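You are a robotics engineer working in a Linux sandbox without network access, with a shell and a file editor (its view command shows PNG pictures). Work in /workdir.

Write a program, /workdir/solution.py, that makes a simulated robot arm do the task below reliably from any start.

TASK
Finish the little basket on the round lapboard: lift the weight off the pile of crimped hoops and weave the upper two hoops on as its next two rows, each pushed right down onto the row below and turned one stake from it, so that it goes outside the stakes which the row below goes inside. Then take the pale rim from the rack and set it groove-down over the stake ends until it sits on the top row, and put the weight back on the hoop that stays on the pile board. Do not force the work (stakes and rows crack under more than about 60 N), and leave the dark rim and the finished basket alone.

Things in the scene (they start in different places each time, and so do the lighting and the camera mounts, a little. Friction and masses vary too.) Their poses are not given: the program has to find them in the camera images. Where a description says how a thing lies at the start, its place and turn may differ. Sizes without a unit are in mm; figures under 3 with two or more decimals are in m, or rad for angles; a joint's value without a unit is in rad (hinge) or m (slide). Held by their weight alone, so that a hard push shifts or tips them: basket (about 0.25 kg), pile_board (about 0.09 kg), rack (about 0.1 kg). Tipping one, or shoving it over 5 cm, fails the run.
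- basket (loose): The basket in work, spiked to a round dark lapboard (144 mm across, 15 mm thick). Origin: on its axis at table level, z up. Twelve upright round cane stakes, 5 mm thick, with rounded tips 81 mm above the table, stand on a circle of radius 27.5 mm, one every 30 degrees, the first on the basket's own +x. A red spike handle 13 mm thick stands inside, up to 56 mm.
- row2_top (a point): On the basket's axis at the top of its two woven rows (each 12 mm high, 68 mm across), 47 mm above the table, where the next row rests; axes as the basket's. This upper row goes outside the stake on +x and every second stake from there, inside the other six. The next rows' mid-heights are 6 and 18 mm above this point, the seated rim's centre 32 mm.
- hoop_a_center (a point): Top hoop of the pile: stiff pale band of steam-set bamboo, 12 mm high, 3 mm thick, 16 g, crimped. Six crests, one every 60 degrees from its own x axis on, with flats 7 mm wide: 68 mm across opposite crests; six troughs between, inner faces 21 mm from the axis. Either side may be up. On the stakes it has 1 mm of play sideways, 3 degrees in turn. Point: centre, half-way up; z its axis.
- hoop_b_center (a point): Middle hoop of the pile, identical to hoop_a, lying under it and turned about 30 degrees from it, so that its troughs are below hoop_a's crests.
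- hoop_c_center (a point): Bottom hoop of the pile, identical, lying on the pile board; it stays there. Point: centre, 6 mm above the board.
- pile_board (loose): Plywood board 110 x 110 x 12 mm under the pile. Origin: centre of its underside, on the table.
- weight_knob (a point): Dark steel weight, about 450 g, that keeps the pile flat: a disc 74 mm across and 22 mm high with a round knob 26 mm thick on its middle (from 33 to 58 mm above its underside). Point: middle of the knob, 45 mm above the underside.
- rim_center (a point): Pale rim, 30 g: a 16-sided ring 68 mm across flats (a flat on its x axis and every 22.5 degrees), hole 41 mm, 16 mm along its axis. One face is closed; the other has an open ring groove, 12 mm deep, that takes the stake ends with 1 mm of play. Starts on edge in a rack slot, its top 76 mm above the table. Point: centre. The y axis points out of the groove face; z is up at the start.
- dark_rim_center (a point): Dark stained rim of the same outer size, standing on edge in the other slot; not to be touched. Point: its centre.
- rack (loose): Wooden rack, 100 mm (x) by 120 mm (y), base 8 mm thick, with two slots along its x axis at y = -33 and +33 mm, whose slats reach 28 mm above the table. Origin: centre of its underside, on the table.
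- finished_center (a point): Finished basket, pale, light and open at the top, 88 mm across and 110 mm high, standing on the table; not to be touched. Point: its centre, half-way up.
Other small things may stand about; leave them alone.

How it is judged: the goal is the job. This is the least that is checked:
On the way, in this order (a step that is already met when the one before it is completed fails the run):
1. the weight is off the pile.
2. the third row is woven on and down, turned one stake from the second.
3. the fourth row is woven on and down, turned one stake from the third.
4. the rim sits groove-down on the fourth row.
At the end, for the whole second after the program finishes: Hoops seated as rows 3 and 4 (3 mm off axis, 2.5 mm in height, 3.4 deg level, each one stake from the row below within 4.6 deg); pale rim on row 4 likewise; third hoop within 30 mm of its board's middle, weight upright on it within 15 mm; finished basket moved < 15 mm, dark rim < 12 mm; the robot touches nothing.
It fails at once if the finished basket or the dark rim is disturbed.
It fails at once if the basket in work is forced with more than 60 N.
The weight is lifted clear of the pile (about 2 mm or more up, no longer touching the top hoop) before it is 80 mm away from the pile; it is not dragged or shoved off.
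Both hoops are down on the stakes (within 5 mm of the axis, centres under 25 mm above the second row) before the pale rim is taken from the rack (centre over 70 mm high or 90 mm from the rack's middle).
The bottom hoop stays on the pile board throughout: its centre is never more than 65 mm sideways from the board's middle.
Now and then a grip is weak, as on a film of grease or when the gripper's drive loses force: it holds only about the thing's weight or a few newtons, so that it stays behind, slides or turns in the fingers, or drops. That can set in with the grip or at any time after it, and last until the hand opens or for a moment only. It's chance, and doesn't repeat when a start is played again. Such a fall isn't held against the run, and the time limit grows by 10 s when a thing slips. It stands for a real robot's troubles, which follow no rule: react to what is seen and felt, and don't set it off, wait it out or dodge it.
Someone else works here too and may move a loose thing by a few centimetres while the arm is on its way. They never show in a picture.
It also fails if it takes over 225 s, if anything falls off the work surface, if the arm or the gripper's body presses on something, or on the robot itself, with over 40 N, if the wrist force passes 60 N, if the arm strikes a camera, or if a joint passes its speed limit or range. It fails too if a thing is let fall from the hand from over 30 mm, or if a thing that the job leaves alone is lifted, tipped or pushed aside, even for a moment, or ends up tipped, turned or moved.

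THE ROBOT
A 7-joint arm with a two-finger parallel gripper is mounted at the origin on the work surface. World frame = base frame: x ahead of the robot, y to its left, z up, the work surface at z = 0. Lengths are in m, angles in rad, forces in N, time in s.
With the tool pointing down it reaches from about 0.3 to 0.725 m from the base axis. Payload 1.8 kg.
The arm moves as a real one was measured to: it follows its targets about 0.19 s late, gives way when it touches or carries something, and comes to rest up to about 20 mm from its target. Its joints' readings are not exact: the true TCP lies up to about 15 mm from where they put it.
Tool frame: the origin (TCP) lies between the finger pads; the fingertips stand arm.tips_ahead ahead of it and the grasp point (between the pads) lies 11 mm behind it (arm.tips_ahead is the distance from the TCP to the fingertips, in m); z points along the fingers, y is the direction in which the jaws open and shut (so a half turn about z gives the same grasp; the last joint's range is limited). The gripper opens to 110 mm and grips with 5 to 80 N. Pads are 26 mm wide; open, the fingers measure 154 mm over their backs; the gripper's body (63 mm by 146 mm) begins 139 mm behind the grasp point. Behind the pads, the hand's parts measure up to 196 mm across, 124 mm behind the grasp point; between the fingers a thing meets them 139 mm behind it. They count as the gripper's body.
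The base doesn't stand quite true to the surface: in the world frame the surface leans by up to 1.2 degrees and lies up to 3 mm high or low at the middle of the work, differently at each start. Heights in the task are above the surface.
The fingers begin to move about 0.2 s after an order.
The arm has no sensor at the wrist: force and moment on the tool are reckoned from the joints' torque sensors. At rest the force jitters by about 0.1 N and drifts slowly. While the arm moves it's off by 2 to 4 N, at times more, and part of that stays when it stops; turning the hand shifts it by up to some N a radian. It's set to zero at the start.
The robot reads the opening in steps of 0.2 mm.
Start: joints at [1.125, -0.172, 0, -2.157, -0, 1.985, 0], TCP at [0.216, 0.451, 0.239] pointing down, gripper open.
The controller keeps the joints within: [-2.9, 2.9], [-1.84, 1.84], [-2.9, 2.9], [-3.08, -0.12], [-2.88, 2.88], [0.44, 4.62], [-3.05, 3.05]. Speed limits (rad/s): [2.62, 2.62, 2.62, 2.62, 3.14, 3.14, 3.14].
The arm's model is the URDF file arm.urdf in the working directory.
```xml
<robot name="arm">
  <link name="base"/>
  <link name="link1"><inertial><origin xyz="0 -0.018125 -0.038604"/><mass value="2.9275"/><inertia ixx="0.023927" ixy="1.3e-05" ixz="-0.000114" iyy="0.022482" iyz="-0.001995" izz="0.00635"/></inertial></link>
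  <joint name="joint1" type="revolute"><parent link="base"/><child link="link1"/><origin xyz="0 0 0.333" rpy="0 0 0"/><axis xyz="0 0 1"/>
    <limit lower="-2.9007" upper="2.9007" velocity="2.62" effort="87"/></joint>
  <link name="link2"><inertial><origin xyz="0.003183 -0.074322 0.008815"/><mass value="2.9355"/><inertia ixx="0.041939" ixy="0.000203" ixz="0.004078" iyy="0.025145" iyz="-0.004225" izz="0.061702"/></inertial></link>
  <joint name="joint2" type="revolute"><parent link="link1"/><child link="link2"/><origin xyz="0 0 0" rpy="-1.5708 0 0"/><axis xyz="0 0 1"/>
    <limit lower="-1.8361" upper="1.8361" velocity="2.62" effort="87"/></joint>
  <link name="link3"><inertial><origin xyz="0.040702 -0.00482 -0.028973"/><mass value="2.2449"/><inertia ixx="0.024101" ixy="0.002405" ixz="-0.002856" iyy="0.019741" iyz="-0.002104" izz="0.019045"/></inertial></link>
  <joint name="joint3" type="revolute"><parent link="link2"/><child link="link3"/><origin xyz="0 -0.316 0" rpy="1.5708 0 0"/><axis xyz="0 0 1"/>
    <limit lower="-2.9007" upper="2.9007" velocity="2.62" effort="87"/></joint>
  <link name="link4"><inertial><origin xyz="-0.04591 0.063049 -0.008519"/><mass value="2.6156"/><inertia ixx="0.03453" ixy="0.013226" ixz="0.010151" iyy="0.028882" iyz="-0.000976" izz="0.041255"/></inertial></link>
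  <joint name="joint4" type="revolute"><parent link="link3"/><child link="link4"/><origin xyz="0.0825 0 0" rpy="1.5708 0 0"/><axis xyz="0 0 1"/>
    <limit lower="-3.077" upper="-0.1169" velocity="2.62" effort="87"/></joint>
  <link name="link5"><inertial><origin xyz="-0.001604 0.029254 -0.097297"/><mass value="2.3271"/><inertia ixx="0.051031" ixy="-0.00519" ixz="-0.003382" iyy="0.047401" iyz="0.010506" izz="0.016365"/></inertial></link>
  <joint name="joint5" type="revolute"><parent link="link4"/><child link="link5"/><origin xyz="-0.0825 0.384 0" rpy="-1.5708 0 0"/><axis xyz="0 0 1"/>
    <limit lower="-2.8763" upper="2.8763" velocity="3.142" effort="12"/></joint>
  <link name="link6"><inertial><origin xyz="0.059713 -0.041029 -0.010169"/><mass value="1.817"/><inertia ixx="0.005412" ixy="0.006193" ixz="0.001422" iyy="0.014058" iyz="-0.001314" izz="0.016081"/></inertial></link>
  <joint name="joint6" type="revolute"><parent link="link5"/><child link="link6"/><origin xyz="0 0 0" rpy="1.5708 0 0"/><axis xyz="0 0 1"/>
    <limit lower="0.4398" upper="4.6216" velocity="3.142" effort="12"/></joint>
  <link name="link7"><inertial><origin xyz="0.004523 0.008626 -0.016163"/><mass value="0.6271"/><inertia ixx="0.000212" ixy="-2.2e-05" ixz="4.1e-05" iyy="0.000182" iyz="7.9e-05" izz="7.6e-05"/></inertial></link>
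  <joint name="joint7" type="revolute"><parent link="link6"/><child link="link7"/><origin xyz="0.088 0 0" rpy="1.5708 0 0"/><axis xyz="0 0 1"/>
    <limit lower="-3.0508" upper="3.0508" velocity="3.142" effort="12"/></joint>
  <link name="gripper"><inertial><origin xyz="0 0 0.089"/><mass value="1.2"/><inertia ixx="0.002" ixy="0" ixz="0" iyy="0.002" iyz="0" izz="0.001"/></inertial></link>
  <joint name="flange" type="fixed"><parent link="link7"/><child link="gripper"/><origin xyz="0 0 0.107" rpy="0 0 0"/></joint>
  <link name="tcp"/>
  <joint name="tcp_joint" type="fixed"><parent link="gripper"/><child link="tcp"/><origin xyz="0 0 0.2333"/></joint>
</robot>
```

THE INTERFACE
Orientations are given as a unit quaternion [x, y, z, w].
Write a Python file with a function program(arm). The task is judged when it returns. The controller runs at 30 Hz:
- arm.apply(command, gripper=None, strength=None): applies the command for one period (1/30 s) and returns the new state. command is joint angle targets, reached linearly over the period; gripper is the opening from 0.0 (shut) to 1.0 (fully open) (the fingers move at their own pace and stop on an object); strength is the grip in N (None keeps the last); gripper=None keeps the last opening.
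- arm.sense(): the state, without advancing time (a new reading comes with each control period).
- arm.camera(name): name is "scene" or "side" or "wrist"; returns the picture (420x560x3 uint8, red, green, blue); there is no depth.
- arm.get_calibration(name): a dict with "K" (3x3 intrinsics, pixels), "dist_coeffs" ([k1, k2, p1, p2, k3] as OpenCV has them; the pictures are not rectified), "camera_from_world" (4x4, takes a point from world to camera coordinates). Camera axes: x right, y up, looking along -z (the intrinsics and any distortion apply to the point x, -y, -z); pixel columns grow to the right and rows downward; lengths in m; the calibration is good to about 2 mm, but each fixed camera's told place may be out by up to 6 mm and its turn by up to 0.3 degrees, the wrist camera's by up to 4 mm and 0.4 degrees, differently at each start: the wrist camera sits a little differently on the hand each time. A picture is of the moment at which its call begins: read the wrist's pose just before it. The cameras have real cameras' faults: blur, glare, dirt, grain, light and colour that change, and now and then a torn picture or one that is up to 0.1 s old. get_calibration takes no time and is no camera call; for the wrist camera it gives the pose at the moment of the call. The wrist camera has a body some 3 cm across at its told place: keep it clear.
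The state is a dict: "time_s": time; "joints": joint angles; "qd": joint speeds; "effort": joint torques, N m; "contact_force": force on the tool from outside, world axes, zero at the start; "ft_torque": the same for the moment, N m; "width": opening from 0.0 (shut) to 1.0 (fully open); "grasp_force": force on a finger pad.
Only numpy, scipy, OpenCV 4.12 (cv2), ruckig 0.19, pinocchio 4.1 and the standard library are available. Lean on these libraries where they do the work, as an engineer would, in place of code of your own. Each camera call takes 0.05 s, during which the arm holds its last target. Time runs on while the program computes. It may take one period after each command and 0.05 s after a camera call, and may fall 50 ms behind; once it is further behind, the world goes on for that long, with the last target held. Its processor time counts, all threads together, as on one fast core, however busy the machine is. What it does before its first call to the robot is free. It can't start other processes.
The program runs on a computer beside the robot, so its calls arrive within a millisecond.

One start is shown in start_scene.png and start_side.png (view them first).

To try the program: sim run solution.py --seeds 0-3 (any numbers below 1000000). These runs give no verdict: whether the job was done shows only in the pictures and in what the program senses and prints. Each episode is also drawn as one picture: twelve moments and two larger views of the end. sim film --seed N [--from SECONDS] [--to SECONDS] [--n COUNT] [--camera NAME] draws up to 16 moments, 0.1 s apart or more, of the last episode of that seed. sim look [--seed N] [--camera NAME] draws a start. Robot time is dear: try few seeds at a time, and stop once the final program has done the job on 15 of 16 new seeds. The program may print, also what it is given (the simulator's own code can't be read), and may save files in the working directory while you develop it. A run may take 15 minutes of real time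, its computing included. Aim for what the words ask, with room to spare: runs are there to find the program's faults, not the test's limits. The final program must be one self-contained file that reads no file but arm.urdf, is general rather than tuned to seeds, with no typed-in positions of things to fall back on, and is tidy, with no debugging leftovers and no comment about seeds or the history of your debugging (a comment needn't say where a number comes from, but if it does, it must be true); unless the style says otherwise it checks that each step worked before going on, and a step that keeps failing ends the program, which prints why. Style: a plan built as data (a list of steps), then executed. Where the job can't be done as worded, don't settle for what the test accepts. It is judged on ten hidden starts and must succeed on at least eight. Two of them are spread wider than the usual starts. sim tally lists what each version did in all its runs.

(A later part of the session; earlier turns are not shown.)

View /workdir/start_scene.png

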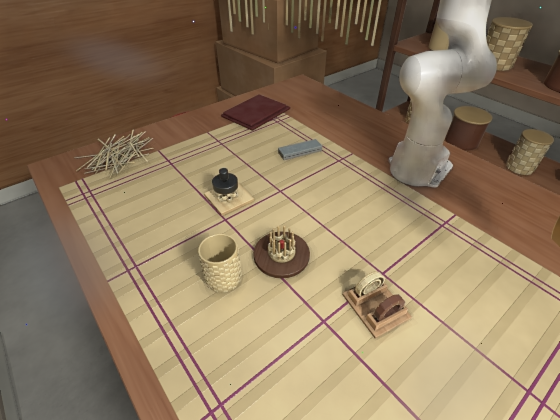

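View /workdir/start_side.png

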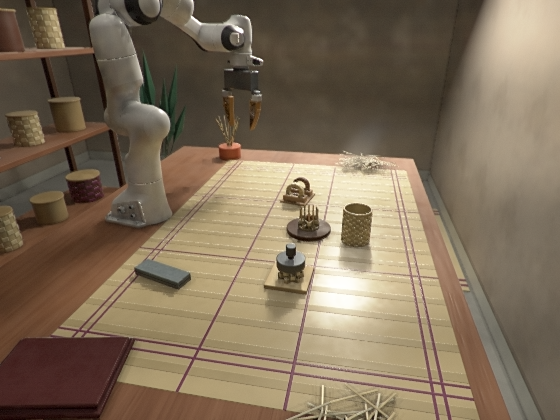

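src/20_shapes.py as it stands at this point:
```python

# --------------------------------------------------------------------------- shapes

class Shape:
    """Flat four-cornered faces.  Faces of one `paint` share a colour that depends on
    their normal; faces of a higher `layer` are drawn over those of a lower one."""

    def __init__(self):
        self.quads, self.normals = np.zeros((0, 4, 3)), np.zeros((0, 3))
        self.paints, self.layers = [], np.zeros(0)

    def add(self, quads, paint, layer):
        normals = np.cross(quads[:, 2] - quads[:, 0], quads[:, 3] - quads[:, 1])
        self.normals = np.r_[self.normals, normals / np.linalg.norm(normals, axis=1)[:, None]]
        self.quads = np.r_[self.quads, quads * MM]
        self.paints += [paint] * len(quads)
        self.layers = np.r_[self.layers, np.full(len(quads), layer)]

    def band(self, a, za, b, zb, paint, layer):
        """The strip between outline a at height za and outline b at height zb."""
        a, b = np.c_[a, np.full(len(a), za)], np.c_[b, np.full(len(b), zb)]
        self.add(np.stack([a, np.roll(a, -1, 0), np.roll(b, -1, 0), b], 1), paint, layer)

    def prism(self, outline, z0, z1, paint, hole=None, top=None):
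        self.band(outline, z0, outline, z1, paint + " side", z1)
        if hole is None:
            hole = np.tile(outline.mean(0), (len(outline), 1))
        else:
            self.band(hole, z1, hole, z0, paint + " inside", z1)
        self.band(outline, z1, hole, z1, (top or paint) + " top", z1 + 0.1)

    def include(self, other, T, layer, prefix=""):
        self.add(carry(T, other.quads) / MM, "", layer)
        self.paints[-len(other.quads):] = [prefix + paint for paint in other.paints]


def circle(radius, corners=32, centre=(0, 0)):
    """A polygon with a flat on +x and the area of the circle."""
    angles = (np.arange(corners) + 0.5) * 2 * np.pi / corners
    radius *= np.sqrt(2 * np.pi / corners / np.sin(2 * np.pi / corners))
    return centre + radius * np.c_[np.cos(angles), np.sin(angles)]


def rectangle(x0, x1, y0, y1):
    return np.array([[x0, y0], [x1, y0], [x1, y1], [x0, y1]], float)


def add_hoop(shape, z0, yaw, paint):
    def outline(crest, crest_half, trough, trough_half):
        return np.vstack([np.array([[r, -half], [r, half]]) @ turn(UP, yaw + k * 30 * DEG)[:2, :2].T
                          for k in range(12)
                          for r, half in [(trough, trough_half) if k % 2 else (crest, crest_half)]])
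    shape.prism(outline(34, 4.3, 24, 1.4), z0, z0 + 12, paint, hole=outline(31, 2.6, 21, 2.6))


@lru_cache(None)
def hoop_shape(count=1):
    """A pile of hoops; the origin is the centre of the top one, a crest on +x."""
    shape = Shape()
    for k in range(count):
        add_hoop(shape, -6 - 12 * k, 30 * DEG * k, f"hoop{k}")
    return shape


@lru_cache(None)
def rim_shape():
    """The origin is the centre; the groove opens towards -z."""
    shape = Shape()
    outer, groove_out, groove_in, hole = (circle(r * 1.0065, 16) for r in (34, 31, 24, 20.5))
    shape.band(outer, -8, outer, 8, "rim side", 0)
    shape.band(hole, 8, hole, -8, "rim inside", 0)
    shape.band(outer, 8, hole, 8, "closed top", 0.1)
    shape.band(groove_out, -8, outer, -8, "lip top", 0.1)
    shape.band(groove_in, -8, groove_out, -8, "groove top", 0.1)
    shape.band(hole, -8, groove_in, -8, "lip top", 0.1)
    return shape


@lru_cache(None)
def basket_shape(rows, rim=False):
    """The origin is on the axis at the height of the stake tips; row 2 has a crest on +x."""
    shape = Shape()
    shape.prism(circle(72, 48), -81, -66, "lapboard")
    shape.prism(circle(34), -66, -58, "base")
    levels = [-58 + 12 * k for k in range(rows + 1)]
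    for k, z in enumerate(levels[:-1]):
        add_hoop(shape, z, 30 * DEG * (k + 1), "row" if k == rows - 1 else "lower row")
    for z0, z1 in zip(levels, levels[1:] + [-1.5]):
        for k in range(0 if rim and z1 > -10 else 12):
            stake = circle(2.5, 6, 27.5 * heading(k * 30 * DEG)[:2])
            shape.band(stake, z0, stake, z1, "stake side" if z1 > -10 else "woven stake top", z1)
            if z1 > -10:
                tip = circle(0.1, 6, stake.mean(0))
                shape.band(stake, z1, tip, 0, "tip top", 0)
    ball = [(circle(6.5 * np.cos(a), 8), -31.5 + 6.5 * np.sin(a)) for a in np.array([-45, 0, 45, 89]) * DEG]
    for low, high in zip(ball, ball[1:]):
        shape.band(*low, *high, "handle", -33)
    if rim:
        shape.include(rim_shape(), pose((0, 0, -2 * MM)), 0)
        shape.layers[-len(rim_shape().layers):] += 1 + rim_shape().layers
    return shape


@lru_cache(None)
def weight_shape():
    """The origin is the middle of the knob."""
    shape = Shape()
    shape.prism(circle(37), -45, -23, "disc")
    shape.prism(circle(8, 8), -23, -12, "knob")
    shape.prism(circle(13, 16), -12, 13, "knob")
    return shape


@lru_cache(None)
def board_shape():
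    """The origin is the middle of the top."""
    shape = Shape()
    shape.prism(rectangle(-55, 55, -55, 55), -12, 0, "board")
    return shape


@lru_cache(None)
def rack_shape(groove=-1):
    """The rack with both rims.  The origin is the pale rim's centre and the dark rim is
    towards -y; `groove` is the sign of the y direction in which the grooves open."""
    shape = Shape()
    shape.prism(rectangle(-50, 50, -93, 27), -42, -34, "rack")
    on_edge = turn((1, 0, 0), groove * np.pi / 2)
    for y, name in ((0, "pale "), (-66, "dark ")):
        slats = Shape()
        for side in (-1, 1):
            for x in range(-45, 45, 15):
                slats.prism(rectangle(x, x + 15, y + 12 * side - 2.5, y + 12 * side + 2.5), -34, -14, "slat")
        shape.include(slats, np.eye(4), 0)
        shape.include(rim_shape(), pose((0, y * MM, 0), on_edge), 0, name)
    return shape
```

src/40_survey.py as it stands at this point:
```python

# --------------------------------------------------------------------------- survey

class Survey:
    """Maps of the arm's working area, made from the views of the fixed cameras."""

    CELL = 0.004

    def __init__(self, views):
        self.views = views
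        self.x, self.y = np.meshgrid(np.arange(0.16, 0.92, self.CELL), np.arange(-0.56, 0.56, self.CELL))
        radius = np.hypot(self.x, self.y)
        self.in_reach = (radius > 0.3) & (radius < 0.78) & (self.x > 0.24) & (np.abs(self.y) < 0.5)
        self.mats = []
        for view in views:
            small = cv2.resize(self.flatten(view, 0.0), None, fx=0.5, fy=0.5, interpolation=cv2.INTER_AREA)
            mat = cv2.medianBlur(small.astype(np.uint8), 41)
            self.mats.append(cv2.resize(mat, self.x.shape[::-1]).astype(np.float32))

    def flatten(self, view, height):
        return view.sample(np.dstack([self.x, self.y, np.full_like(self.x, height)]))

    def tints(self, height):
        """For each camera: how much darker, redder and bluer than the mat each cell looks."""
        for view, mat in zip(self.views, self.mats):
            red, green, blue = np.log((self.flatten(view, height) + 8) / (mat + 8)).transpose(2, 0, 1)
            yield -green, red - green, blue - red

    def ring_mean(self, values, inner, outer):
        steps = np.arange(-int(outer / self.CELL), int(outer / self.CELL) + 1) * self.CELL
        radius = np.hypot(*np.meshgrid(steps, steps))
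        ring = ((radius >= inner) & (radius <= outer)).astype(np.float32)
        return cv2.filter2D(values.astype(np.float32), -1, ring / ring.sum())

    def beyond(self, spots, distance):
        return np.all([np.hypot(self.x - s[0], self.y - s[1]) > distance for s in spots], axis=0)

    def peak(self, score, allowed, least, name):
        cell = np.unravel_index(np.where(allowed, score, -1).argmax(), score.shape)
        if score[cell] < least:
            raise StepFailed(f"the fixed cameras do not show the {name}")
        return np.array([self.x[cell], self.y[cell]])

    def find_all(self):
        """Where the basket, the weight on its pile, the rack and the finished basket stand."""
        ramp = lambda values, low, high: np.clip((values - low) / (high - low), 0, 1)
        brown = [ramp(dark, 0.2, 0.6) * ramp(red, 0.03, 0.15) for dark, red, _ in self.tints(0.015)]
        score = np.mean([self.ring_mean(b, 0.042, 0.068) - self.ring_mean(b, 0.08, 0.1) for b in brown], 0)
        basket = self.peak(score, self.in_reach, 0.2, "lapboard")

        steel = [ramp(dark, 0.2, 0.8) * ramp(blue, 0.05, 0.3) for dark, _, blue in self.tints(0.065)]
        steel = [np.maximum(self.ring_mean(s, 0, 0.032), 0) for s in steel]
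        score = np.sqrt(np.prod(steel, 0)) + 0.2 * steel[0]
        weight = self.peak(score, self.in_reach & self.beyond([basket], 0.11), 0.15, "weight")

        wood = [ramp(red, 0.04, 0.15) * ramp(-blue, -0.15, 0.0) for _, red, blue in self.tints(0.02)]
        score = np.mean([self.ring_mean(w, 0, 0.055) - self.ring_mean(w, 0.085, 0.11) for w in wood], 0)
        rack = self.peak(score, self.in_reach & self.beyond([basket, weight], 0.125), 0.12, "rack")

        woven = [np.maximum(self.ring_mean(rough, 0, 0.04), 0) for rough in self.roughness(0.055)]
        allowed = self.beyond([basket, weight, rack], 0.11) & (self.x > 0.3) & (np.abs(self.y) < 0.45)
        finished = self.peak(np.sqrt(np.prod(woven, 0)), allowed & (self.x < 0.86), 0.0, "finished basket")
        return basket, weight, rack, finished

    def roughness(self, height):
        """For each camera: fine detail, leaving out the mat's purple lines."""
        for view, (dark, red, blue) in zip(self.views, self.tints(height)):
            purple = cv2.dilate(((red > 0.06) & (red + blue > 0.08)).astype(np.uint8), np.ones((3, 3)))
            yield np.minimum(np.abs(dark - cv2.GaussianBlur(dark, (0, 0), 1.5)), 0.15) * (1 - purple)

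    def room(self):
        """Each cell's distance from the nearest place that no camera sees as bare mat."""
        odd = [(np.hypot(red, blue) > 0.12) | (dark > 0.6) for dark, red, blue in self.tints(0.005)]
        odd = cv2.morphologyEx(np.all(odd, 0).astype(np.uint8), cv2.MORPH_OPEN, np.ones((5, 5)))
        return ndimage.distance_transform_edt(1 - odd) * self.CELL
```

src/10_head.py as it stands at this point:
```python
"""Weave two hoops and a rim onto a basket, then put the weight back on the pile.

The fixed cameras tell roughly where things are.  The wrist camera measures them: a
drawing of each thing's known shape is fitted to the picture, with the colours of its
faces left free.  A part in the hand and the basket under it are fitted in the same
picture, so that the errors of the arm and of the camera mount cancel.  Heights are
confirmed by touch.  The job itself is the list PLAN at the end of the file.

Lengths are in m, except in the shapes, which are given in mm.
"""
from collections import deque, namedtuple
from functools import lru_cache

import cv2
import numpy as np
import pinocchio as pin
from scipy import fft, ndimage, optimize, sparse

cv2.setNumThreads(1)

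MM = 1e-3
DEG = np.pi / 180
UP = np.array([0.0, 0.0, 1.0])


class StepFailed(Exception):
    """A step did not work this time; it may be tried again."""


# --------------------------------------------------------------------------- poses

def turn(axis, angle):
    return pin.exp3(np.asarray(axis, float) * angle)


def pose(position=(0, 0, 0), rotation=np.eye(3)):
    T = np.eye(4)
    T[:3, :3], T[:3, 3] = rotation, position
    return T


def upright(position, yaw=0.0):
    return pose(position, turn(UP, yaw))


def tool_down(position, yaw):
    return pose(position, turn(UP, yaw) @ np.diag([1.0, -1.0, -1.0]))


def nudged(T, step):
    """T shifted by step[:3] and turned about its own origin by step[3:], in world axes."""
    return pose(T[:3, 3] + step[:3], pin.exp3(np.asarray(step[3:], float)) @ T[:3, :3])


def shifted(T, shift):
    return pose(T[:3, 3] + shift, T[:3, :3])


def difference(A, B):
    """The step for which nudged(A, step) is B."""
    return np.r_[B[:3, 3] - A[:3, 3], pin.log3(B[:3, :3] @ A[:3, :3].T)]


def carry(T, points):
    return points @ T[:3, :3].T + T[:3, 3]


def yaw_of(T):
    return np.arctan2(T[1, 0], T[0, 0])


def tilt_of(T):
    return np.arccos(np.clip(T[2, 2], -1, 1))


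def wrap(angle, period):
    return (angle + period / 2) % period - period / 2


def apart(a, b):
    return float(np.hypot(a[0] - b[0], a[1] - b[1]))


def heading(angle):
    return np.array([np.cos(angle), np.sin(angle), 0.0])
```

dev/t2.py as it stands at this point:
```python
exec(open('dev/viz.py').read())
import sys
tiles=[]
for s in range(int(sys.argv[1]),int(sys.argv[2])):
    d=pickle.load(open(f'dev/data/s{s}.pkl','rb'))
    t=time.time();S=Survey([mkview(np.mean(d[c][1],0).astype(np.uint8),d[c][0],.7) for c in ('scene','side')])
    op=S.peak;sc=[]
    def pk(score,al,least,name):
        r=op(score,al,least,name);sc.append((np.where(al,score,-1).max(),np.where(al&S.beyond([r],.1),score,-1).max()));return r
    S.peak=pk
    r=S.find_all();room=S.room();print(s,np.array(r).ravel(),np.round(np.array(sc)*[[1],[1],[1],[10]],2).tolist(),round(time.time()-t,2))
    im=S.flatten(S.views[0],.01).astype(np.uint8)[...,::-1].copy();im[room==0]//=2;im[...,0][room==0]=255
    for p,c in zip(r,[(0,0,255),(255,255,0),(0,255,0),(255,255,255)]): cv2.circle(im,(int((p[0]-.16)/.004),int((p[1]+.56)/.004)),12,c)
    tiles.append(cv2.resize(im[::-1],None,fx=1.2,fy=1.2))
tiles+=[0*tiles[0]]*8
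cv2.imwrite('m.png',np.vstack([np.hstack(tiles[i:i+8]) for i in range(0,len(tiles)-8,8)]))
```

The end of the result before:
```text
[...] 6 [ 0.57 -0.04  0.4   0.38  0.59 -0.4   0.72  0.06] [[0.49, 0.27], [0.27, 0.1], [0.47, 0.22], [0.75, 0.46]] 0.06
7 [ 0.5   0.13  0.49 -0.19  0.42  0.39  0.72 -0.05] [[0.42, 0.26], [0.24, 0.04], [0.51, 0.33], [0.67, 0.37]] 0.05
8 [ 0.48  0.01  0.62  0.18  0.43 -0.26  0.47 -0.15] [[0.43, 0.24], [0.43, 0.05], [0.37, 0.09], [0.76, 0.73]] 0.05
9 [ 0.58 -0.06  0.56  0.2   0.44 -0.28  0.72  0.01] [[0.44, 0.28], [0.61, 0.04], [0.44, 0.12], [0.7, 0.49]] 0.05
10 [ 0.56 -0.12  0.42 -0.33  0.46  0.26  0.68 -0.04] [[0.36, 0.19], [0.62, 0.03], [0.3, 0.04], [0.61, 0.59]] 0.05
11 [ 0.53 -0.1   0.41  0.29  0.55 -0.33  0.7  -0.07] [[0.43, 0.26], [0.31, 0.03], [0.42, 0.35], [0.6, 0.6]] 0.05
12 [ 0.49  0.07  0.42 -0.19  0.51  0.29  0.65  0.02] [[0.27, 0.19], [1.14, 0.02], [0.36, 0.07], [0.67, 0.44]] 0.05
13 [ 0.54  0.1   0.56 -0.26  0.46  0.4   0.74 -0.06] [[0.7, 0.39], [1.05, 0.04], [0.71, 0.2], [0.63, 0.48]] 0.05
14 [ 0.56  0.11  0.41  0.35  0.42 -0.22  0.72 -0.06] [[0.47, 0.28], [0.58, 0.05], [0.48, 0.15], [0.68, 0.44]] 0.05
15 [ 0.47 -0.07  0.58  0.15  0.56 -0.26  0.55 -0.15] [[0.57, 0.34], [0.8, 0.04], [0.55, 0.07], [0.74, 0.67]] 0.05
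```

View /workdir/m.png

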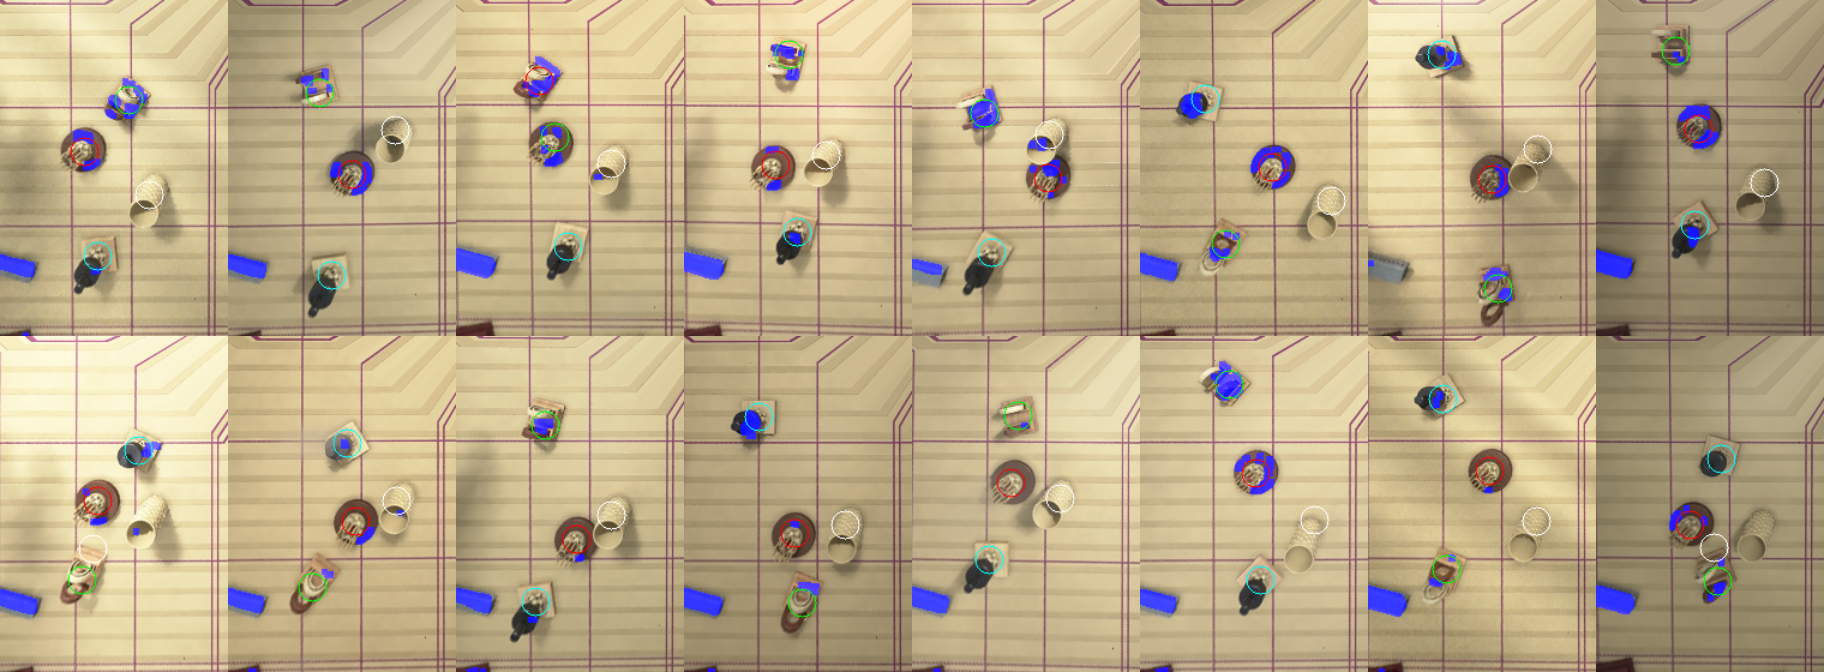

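```bash
cd /workdir; python - <<'E'
p='/workdir/src/20_shapes.py';s=open(p).read()
s=s[:s.index('@lru_cache(None)\ndef rack_shape')]+'''@lru_cache(None)
def finished_shape():
    """The origin is half-way up."""
    shape = Shape()
    foot, belly, lip, mouth = (circle(r, 20) for r in (37, 44, 44, 39))
    shape.band(mouth, 55, mouth, -15, "basket inside", 0)
    shape.band(foot, -55, belly, -15, "basket side", 1)
    shape.band(belly, -15, lip, 55, "basket side", 1)
    shape.band(lip, 55, mouth, 55, "lip top", 2)
    return shape


@lru_cache(None)
def rack_shape():
    """The rack with both rims.  The origin is midway between the rims' centres."""
    shape = Shape()
    shape.prism(rectangle(-50, 50, -60, 60), -42, -34, "rack")
    for y, name in ((33, "left "), (-33, "right ")):
        slats = Shape()
        for side in (-12, 12):
            for x in range(-45, 45, 15):
                slats.prism(rectangle(x, x + 15, y + side - 2.5, y + side + 2.5), -34, -14, "slat")
        shape.include(slats, np.eye(4), 0)
        shape.include(rim_shape(False), pose((0, y * MM, 0), turn((1, 0, 0), np.pi / 2)), 0, name)
    return shape

'''
s=s.replace('def rim_shape():','def rim_shape(grooved=True):')
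s=s.replace('''    shape.band(groove_out, -8, outer, -8, "lip top", 0.1)
    shape.band(groove_in, -8, groove_out, -8, "groove top", 0.1)
    shape.band(hole, -8, groove_in, -8, "lip top", 0.1)
''','''    if grooved:
        shape.band(groove_out, -8, outer, -8, "lip top", 0.1)
        shape.band(groove_in, -8, groove_out, -8, "groove top", 0.1)
        shape.band(hole, -8, groove_in, -8, "lip top", 0.1)
    else:
        shape.band(hole, -8, outer, -8, "other top", 0.1)
''')
open(p,'w').write(s)
p='/workdir/src/40_survey.py';s=open(p).read()
a=s.index('    def beyond');b=s.index('    def roughness')
s=s[:a]+'''    def best_match(self, name, shape, height, yaws, score, taken):
        """Of the peaks of a score map, the one at which both cameras see the shape best."""
        score = np.where(self.in_reach, score, 0)
        for T in taken:
            score[np.hypot(self.x - T[0, 3], self.y - T[1, 3]) < 0.1] = 0
        matches = []
        for _ in range(4):
            cell = np.unravel_index(score.argmax(), score.shape)
            spot = (self.x[cell], self.y[cell], height)
            score[np.hypot(self.x - spot[0], self.y - spot[1]) < 0.07] = 0
            try:
                misfit, T = search(self.views[0], shape, [upright(spot, yaw) for yaw in yaws], 0.05, 0.9)[0]
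                misfit += search(self.views[1], shape, [T], 0.02, 0.9)[0][0]
            except StepFailed:
                continue
            if all(apart(T[:3, 3], other[:3, 3]) > 0.1 for other in taken):
                matches.append((misfit, T))
        if not matches:
            raise StepFailed(f"the fixed cameras do not show the {name}")
        return min(matches, key=lambda match: match[0])[1]

    def find_all(self):
        """The poses of the weight on its pile, the basket, the rack and the finished basket."""
        def ramp(values, low, high):
            return np.clip((values - low) / (high - low), 0, 1)

        def in_both(maps, radius):
            return np.sqrt(np.prod([np.maximum(self.ring_mean(m, 0, radius), 0) + 0.002 for m in maps], 0))

        steel = [ramp(dark, 0.2, 0.8) * ramp(blue, 0.05, 0.3) for dark, _, blue in self.tints(0.065)]
        weight = self.best_match("weight", weight_shape(), 0.093, [0], in_both(steel, 0.032), [])
        brown = sum(ramp(dark, 0.2, 0.6) * ramp(red, 0.03, 0.15) for dark, red, _ in self.tints(0.015))
        basket = self.best_match("basket", basket_shape(2), STAKE_TIPS, [0],
                                 self.ring_mean(brown, 0.03, 0.068), [weight])
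        wood = [ramp(red, 0.04, 0.15) * ramp(-blue, -0.15, 0.0) for _, red, blue in self.tints(0.02)]
        rack = self.best_match("rack", rack_shape(), RACKED_RIM, np.arange(-90, 90, 15) * DEG,
                               in_both(wood, 0.055), [weight, basket])
        finished = self.best_match("finished basket", finished_shape(), 0.055, [0],
                                   in_both(self.roughness(0.055), 0.04), [weight, basket, rack])
        return weight, basket, rack, finished

'''+s[b:]
s=s.replace("(radius < 0.78)","(radius < 0.9)")
open(p,'w').write(s)
p='/workdir/src/10_head.py';s=open(p).read()
s=s.replace('''

class StepFailed''','''
STAKE_TIPS = 0.081          # heights above the table
RACKED_RIM = 0.042


class StepFailed''');open(p,'w').write(s)
E
cat > dev/t2.py <<'E'
exec(open('dev/viz.py').read())
import sys
tiles=[]
os_=search
def search(*a):
    r=os_(*a);L.append(r[0][0]);return r
for s in range(int(sys.argv[1]),int(sys.argv[2])):
    d=pickle.load(open(f'dev/data/s{s}.pkl','rb'));L=[]
    t=time.time();S=Survey([mkview(np.mean(d[c][1],0).astype(np.uint8),d[c][0],.7) for c in ('scene','side')])
    r=S.find_all();room=S.room();print(s,np.array([T[:2,3] for T in r]).ravel(),round(yaw_of(r[2])/DEG),round(time.time()-t,2),(np.array(L)*100).astype(int).reshape(-1,2).sum(1))
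    im=S.flatten(S.views[0],.01).astype(np.uint8)[...,::-1].copy()
    for T,c in zip(r,[(255,255,0),(0,0,255),(0,255,0),(255,255,255)]): p=T[:2,3];cv2.circle(im,(int((p[0]-.16)/.004),int((p[1]+.56)/.004)),12,c)
    tiles.append(cv2.resize(im[::-1],None,fx=1.2,fy=1.2))
tiles+=[0*tiles[0]]*8
cv2.imwrite('m.png',np.vstack([np.hstack(tiles[i:i+8]) for i in range(0,len(tiles)-8,8)]))
E
python dev/t2.py 0 16
```

View /workdir/m.png

```text
0 [ 0.48 -0.3   0.44  0.06  0.58  0.23  0.67 -0.08] -45 0.28 [117 116 137  71 148  79 149 151 102 128 132 132 102 101 151 133]
1 [ 0.51 -0.35  0.57 -0.02  0.47  0.27  0.73  0.11] 15 0.26 [ 95  94  85 130  92 134  93 145  78 102 137  87  80 129  88 153]
2 [ 0.54 -0.25  0.47  0.08  0.44  0.29  0.69  0.03] -30 0.26 [ 87  81 103 139 146  85 158 143  94 121 132 128  90  93 151 164]
3 [ 0.54 -0.21  0.45 -0.    0.52  0.42  0.65  0.05] -15 0.28 [ 85  78 119 138 101 139 137 130  86 101 137 143 153  87  93 165]
4 [ 0.42 -0.29  0.6   0.04  0.39  0.2   0.63  0.15] 15 0.23 [ 98 100 111 131 130 128 128 140 103  97 135 132 159  79 132 114]
5 [ 0.37  0.22  0.6  -0.    0.44 -0.25  0.78 -0.11] -30 0.21 [100 134 121 134  79 119 122  81  73  77  70 141  87  97 107 104]
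6 [ 0.41  0.37  0.57 -0.03  0.58 -0.4   0.71  0.04] 15 0.22 [ 98 125 106 104 104 139 139 133  89  98  90 129 101  93 128  98]
7 [ 0.49 -0.26  0.5   0.14  0.42  0.35  0.7  -0.05] 0 0.26 [ 97 118 136 133  99 130 101 133 103 102 135  97 142 152  84 115]
8 [ 0.62  0.19  0.48  0.    0.44 -0.22  0.67 -0.02] -15 0.21 [ 97  98 133 122  88 143 140  90  93  88 114 119 107 110 154 152]
9 [ 0.29 -0.49  0.58 -0.06  0.45 -0.25  0.74  0.02] -30 0.21 [126 132 118 135  77 127 128 128 103  86 103 104 100 134 102 131]
10 [ 0.43 -0.33  0.56 -0.12  0.46  0.28  0.7  -0.02] -15 0.24 [107 102 105 121  95 148 145  99  95 159 147  95  95 153 101 101]
11 [ 0.4   0.28  0.52 -0.11  0.55 -0.31  0.71 -0.07] -15 0.22 [104 117 142 135  98 135 100 137 112 106 125 115  96 157  95 153]
12 [ 0.42 -0.19  0.49  0.07  0.52  0.29  0.65  0.03] 15 0.25 [122  95 123 126 115  71 115 128  68  84  71  98  96 100 126 140]
13 [ 0.56 -0.25  0.54  0.1   0.45  0.41  0.72 -0.1 ] 45 0.26 [ 94  91 120 129  74 137  98 140  76 108  96 120  91 151  82 133]
14 [ 0.3  -0.49  0.57  0.11  0.42 -0.23  0.71 -0.06] -15 0.21 [122 116 129 116  64 125 126  72  80  82  84 111 128 101 123 128]
15 [ 0.57  0.15  0.48 -0.07  0.56 -0.22  0.71 -0.07] 15 0.22 [ 88  97 134 124  95 125 143 125  91  90 102 127  92  88 138 155]
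```

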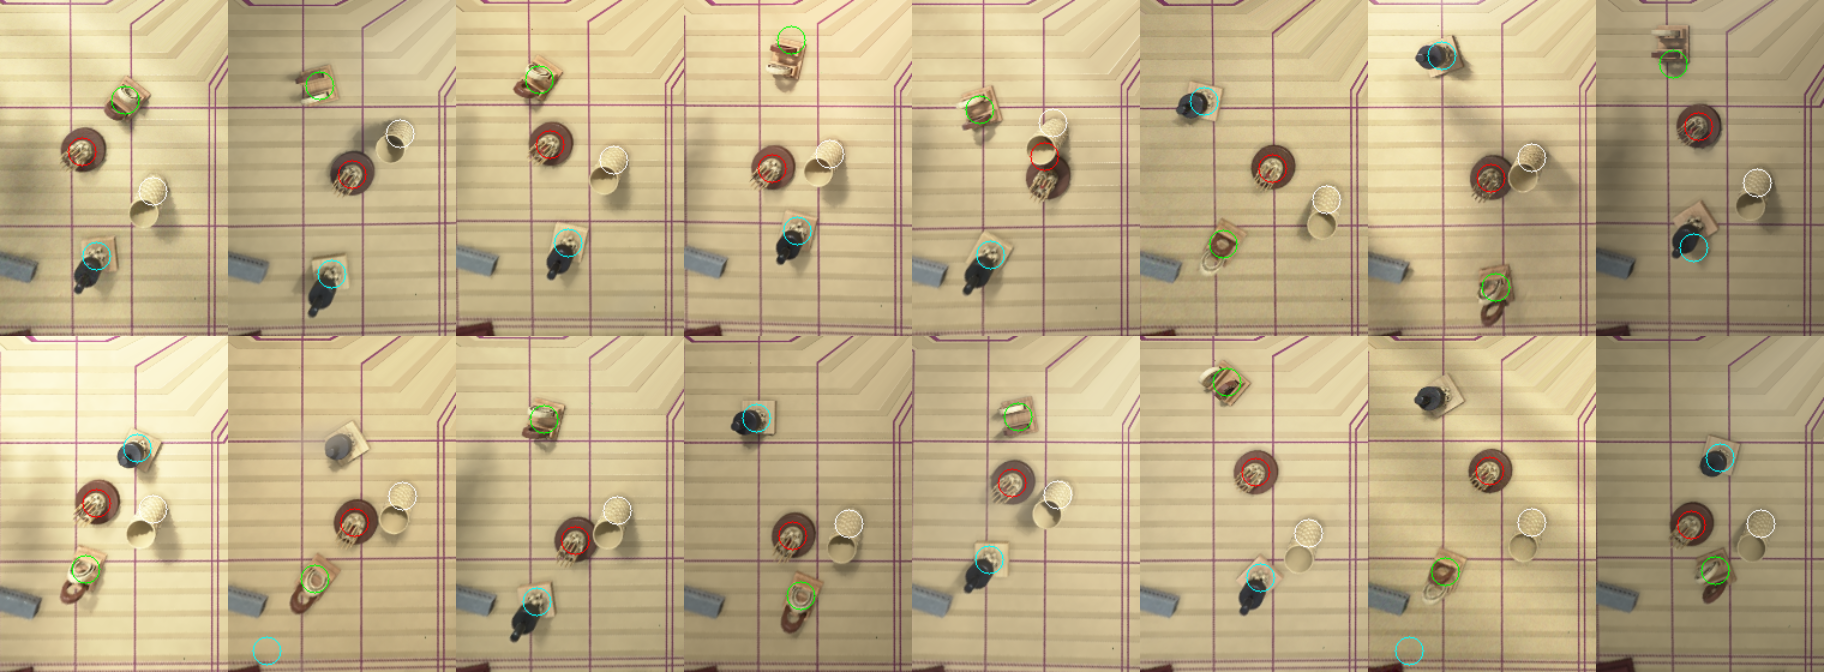

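```bash
cd /workdir; python - <<'E'
p='/workdir/src/30_vision.py';s=open(p).read()
s=s[:s.index('def search(')]+'''def tone(colours):
    """Brightness and two hues, such that shadows hardly change the hues."""
    mix = np.array([[0.3, 3, 0], [0.6, -3, -1.8], [0.1, 0, 1.8]], np.float32)
    return np.log(np.maximum(colours, 0).astype(np.float32) + 20) @ mix


def search(view, shape, poses, reach, blur=1.0, ground="mat"):
    """Slide a drawing of the shape in its usual colours over the picture, up to `reach`
    sideways from each pose.  Returns (correlation, pose) for each, the best first."""
    bodies = [Body(shape, T, None) for T in poses]
    whole = View(view.image, view.K, view.camera, view.blur)
    matcher = Matcher(whole, bodies[:1], 4, blur, bodies)
    distance = (poses[0][:3, 3] - view.camera[:3, 3]) @ view.camera[:3, 2]
    pad = int(reach / distance * view.K[1, 1]) + 1
    (x, y), (w, h) = matcher.corner, matcher.size
    image, clear = (cv2.copyMakeBorder(a, *[pad] * 4, cv2.BORDER_CONSTANT)[y:y + h + 2 * pad, x:x + w + 2 * pad]
                    for a in (view.image, view.clear.astype(np.float32)))
    clear, mask = clear[..., None], matcher.mask[..., 0]
    fine, coarse = (matcher.smooth(tone(image) * clear, s) / (matcher.smooth(clear, s) + 1e-6)
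                    for s in (blur, matcher.shade))
    image = (fine - coarse) * clear
    energy = cv2.matchTemplate((image ** 2).sum(2), mask, cv2.TM_CCORR) + 0.001 * mask.sum()
    colours = np.vstack([COLOURS[ground], shape.colours()]).astype(np.float32)
    found = []
    for T in poses:
        drawing = tone(matcher.smooth((matcher.draw([T]) @ colours).reshape(h, w, 3), view.blur))
        template = np.zeros((h * w, 3), np.float32)
        template[matcher.inside] = matcher.detail(drawing, blur)
        score = cv2.matchTemplate(image, template.reshape(h, w, 3), cv2.TM_CCORR)
        _, best, _, place = cv2.minMaxLoc(score / np.sqrt(energy * (template ** 2).sum()))
        spot = view.on_level(view.project(T[:3, 3]) + place - pad, T[2, 3])
        found.append((best, pose(spot, T[:3, :3])))
    return sorted(found, key=lambda item: -item[0])

'''
open(p,'w').write(s)
p='/workdir/src/20_shapes.py';s=open(p).read()
s=s.replace('''class Shape:''','''# Usual colours, by the first word of a paint's name.  They only guide the coarse search.
COLOURS = {"mat": (205, 192, 145), "lapboard": (105, 75, 65), "base": (150, 140, 105),
           "row": (220, 212, 175), "lower": (170, 160, 125), "woven": (165, 140, 95),
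           "stake": (225, 200, 145), "tip": (235, 210, 155), "handle": (200, 75, 80),
           "disc": (55, 60, 68), "knob": (55, 60, 68), "board": (210, 185, 140),
           "rack": (195, 155, 120), "slat": (205, 160, 120), "dark": (115, 75, 65),
           "rim": (220, 212, 170), "closed": (215, 205, 160), "lip": (220, 210, 165),
           "groove": (100, 90, 65), "basket": (215, 198, 145)}


class Shape:''')
s=s.replace('''    def include(''','''    def colours(self):
        shades = {"side": 0.75, "inside": 0.6}
        return np.array([np.multiply(COLOURS[words[0]], shades.get(words[-1], 1.0))
                         for words in map(str.split, self.paints)])

    def include(''')
s=s.replace('f"hoop{k}"','"lower row" if k else "row"').replace('"other top"','"closed other top"')
s=s.replace('((33, "left "), (-33, "right "))','((33, ""), (-33, "dark "))').replace("rims' centres.","rims' centres; the pale one is on +y.")
open(p,'w').write(s)
p='/workdir/src/40_survey.py';s=open(p).read()
s=s.replace('misfit, T =','match, T =').replace('misfit +=','match +=').replace('(misfit, T)','(match, T)').replace('return min(matches','return max(matches').replace('np.arange(-90, 90, 15)','np.arange(0, 360, 15)')
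open(p,'w').write(s)
p='/workdir/src/10_head.py';s=open(p).read()
s=s.replace('import fft, ','import ');open(p,'w').write(s)
E
python dev/t2.py 0 16
```

View /workdir/m.png

```text
0 [ 0.48 -0.3   0.44  0.06  0.58  0.23  0.66 -0.05] -30 0.45 [ 98  51  61 100  52 114  46  57  97  94  51  55  83  87  50  47]
1 [ 0.51 -0.35  0.57 -0.02  0.46  0.27  0.76  0.13] -165 0.44 [142 141 147  52 137  55 132  35 100  78  54  85  91  42  35  38]
2 [ 0.54 -0.25  0.47  0.08  0.44  0.3   0.68  0.06] -30 0.45 [125 123  33  53  57 127  60  26 106  74 101  56  98  98  18  31]
3 [ 0.54 -0.21  0.46  0.    0.5   0.36  0.64  0.08] 165 0.48 [101 104  38  47 104  55  40  30 107 100  67  88  97  46  95  32]
4 [ 0.42 -0.29  0.61 -0.03  0.39  0.2   0.64  0.14] 15 0.41 [100  99  70  66  42  81  80  28  82  82  59  49  84  59  29  83]
5 [ 0.37  0.22  0.6   0.    0.44 -0.25  0.8  -0.09] 150 0.37 [126  55  34  49 141  27  53 125 122 119 123  66  81  79  43  33]
6 [ 0.41  0.37  0.57 -0.03  0.58 -0.4   0.72  0.05] 15 0.36 [102  50  52  55 124  34  37  29  96  95  96  51  97 100  56  99]
7 [ 0.49 -0.19  0.5   0.14  0.41  0.41  0.69 -0.03] 0 0.44 [ 89  43  53  54 105  45  85  31  99  98  74  33  89  24  87  76]
8 [ 0.62  0.18  0.48  0.    0.44 -0.22  0.66  0.  ] -15 0.34 [115 108  65  61 119  28  32 111 104 107  98  71  76  79  28  54]
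9 [ 0.56  0.21  0.58 -0.06  0.45 -0.25  0.75  0.04] -30 0.34 [123  32  50  61 136  49  49  27 117 119 110  94 102 100  30  91]
10 [ 0.43 -0.33  0.56 -0.12  0.46  0.28  0.71 -0.01] -15 0.41 [131 135 133  53 102  54  21  92  79  43  44  80 100  47 100  99]
11 [ 0.41  0.28  0.52 -0.11  0.55 -0.31  0.7  -0.04] -15 0.37 [105  58  60  55  92  46  81  36 103 105  44  69  77  51  78  31]
12 [ 0.42 -0.19  0.49  0.07  0.52  0.29  0.67  0.04] 15 0.43 [144 147 147  51  63 144  58  57 112 113  63  92  94  92  52  54]
13 [ 0.56 -0.25  0.54  0.1   0.45  0.4   0.73 -0.09] 45 0.43 [137 138  53  62 146  50 112  31 110  66  64  46  87  81  20  82]
14 [ 0.41  0.36  0.56  0.11  0.42 -0.22  0.72 -0.04] 165 0.36 [128  56  47  35 140  37  33 131 121 124 117  49  91  90  51  31]
15 [ 0.57  0.15  0.48 -0.07  0.56 -0.22  0.73 -0.06] 15 0.36 [145  35  52  45 136  52  52  32  99 100  72  43  90  89  34  40]
```

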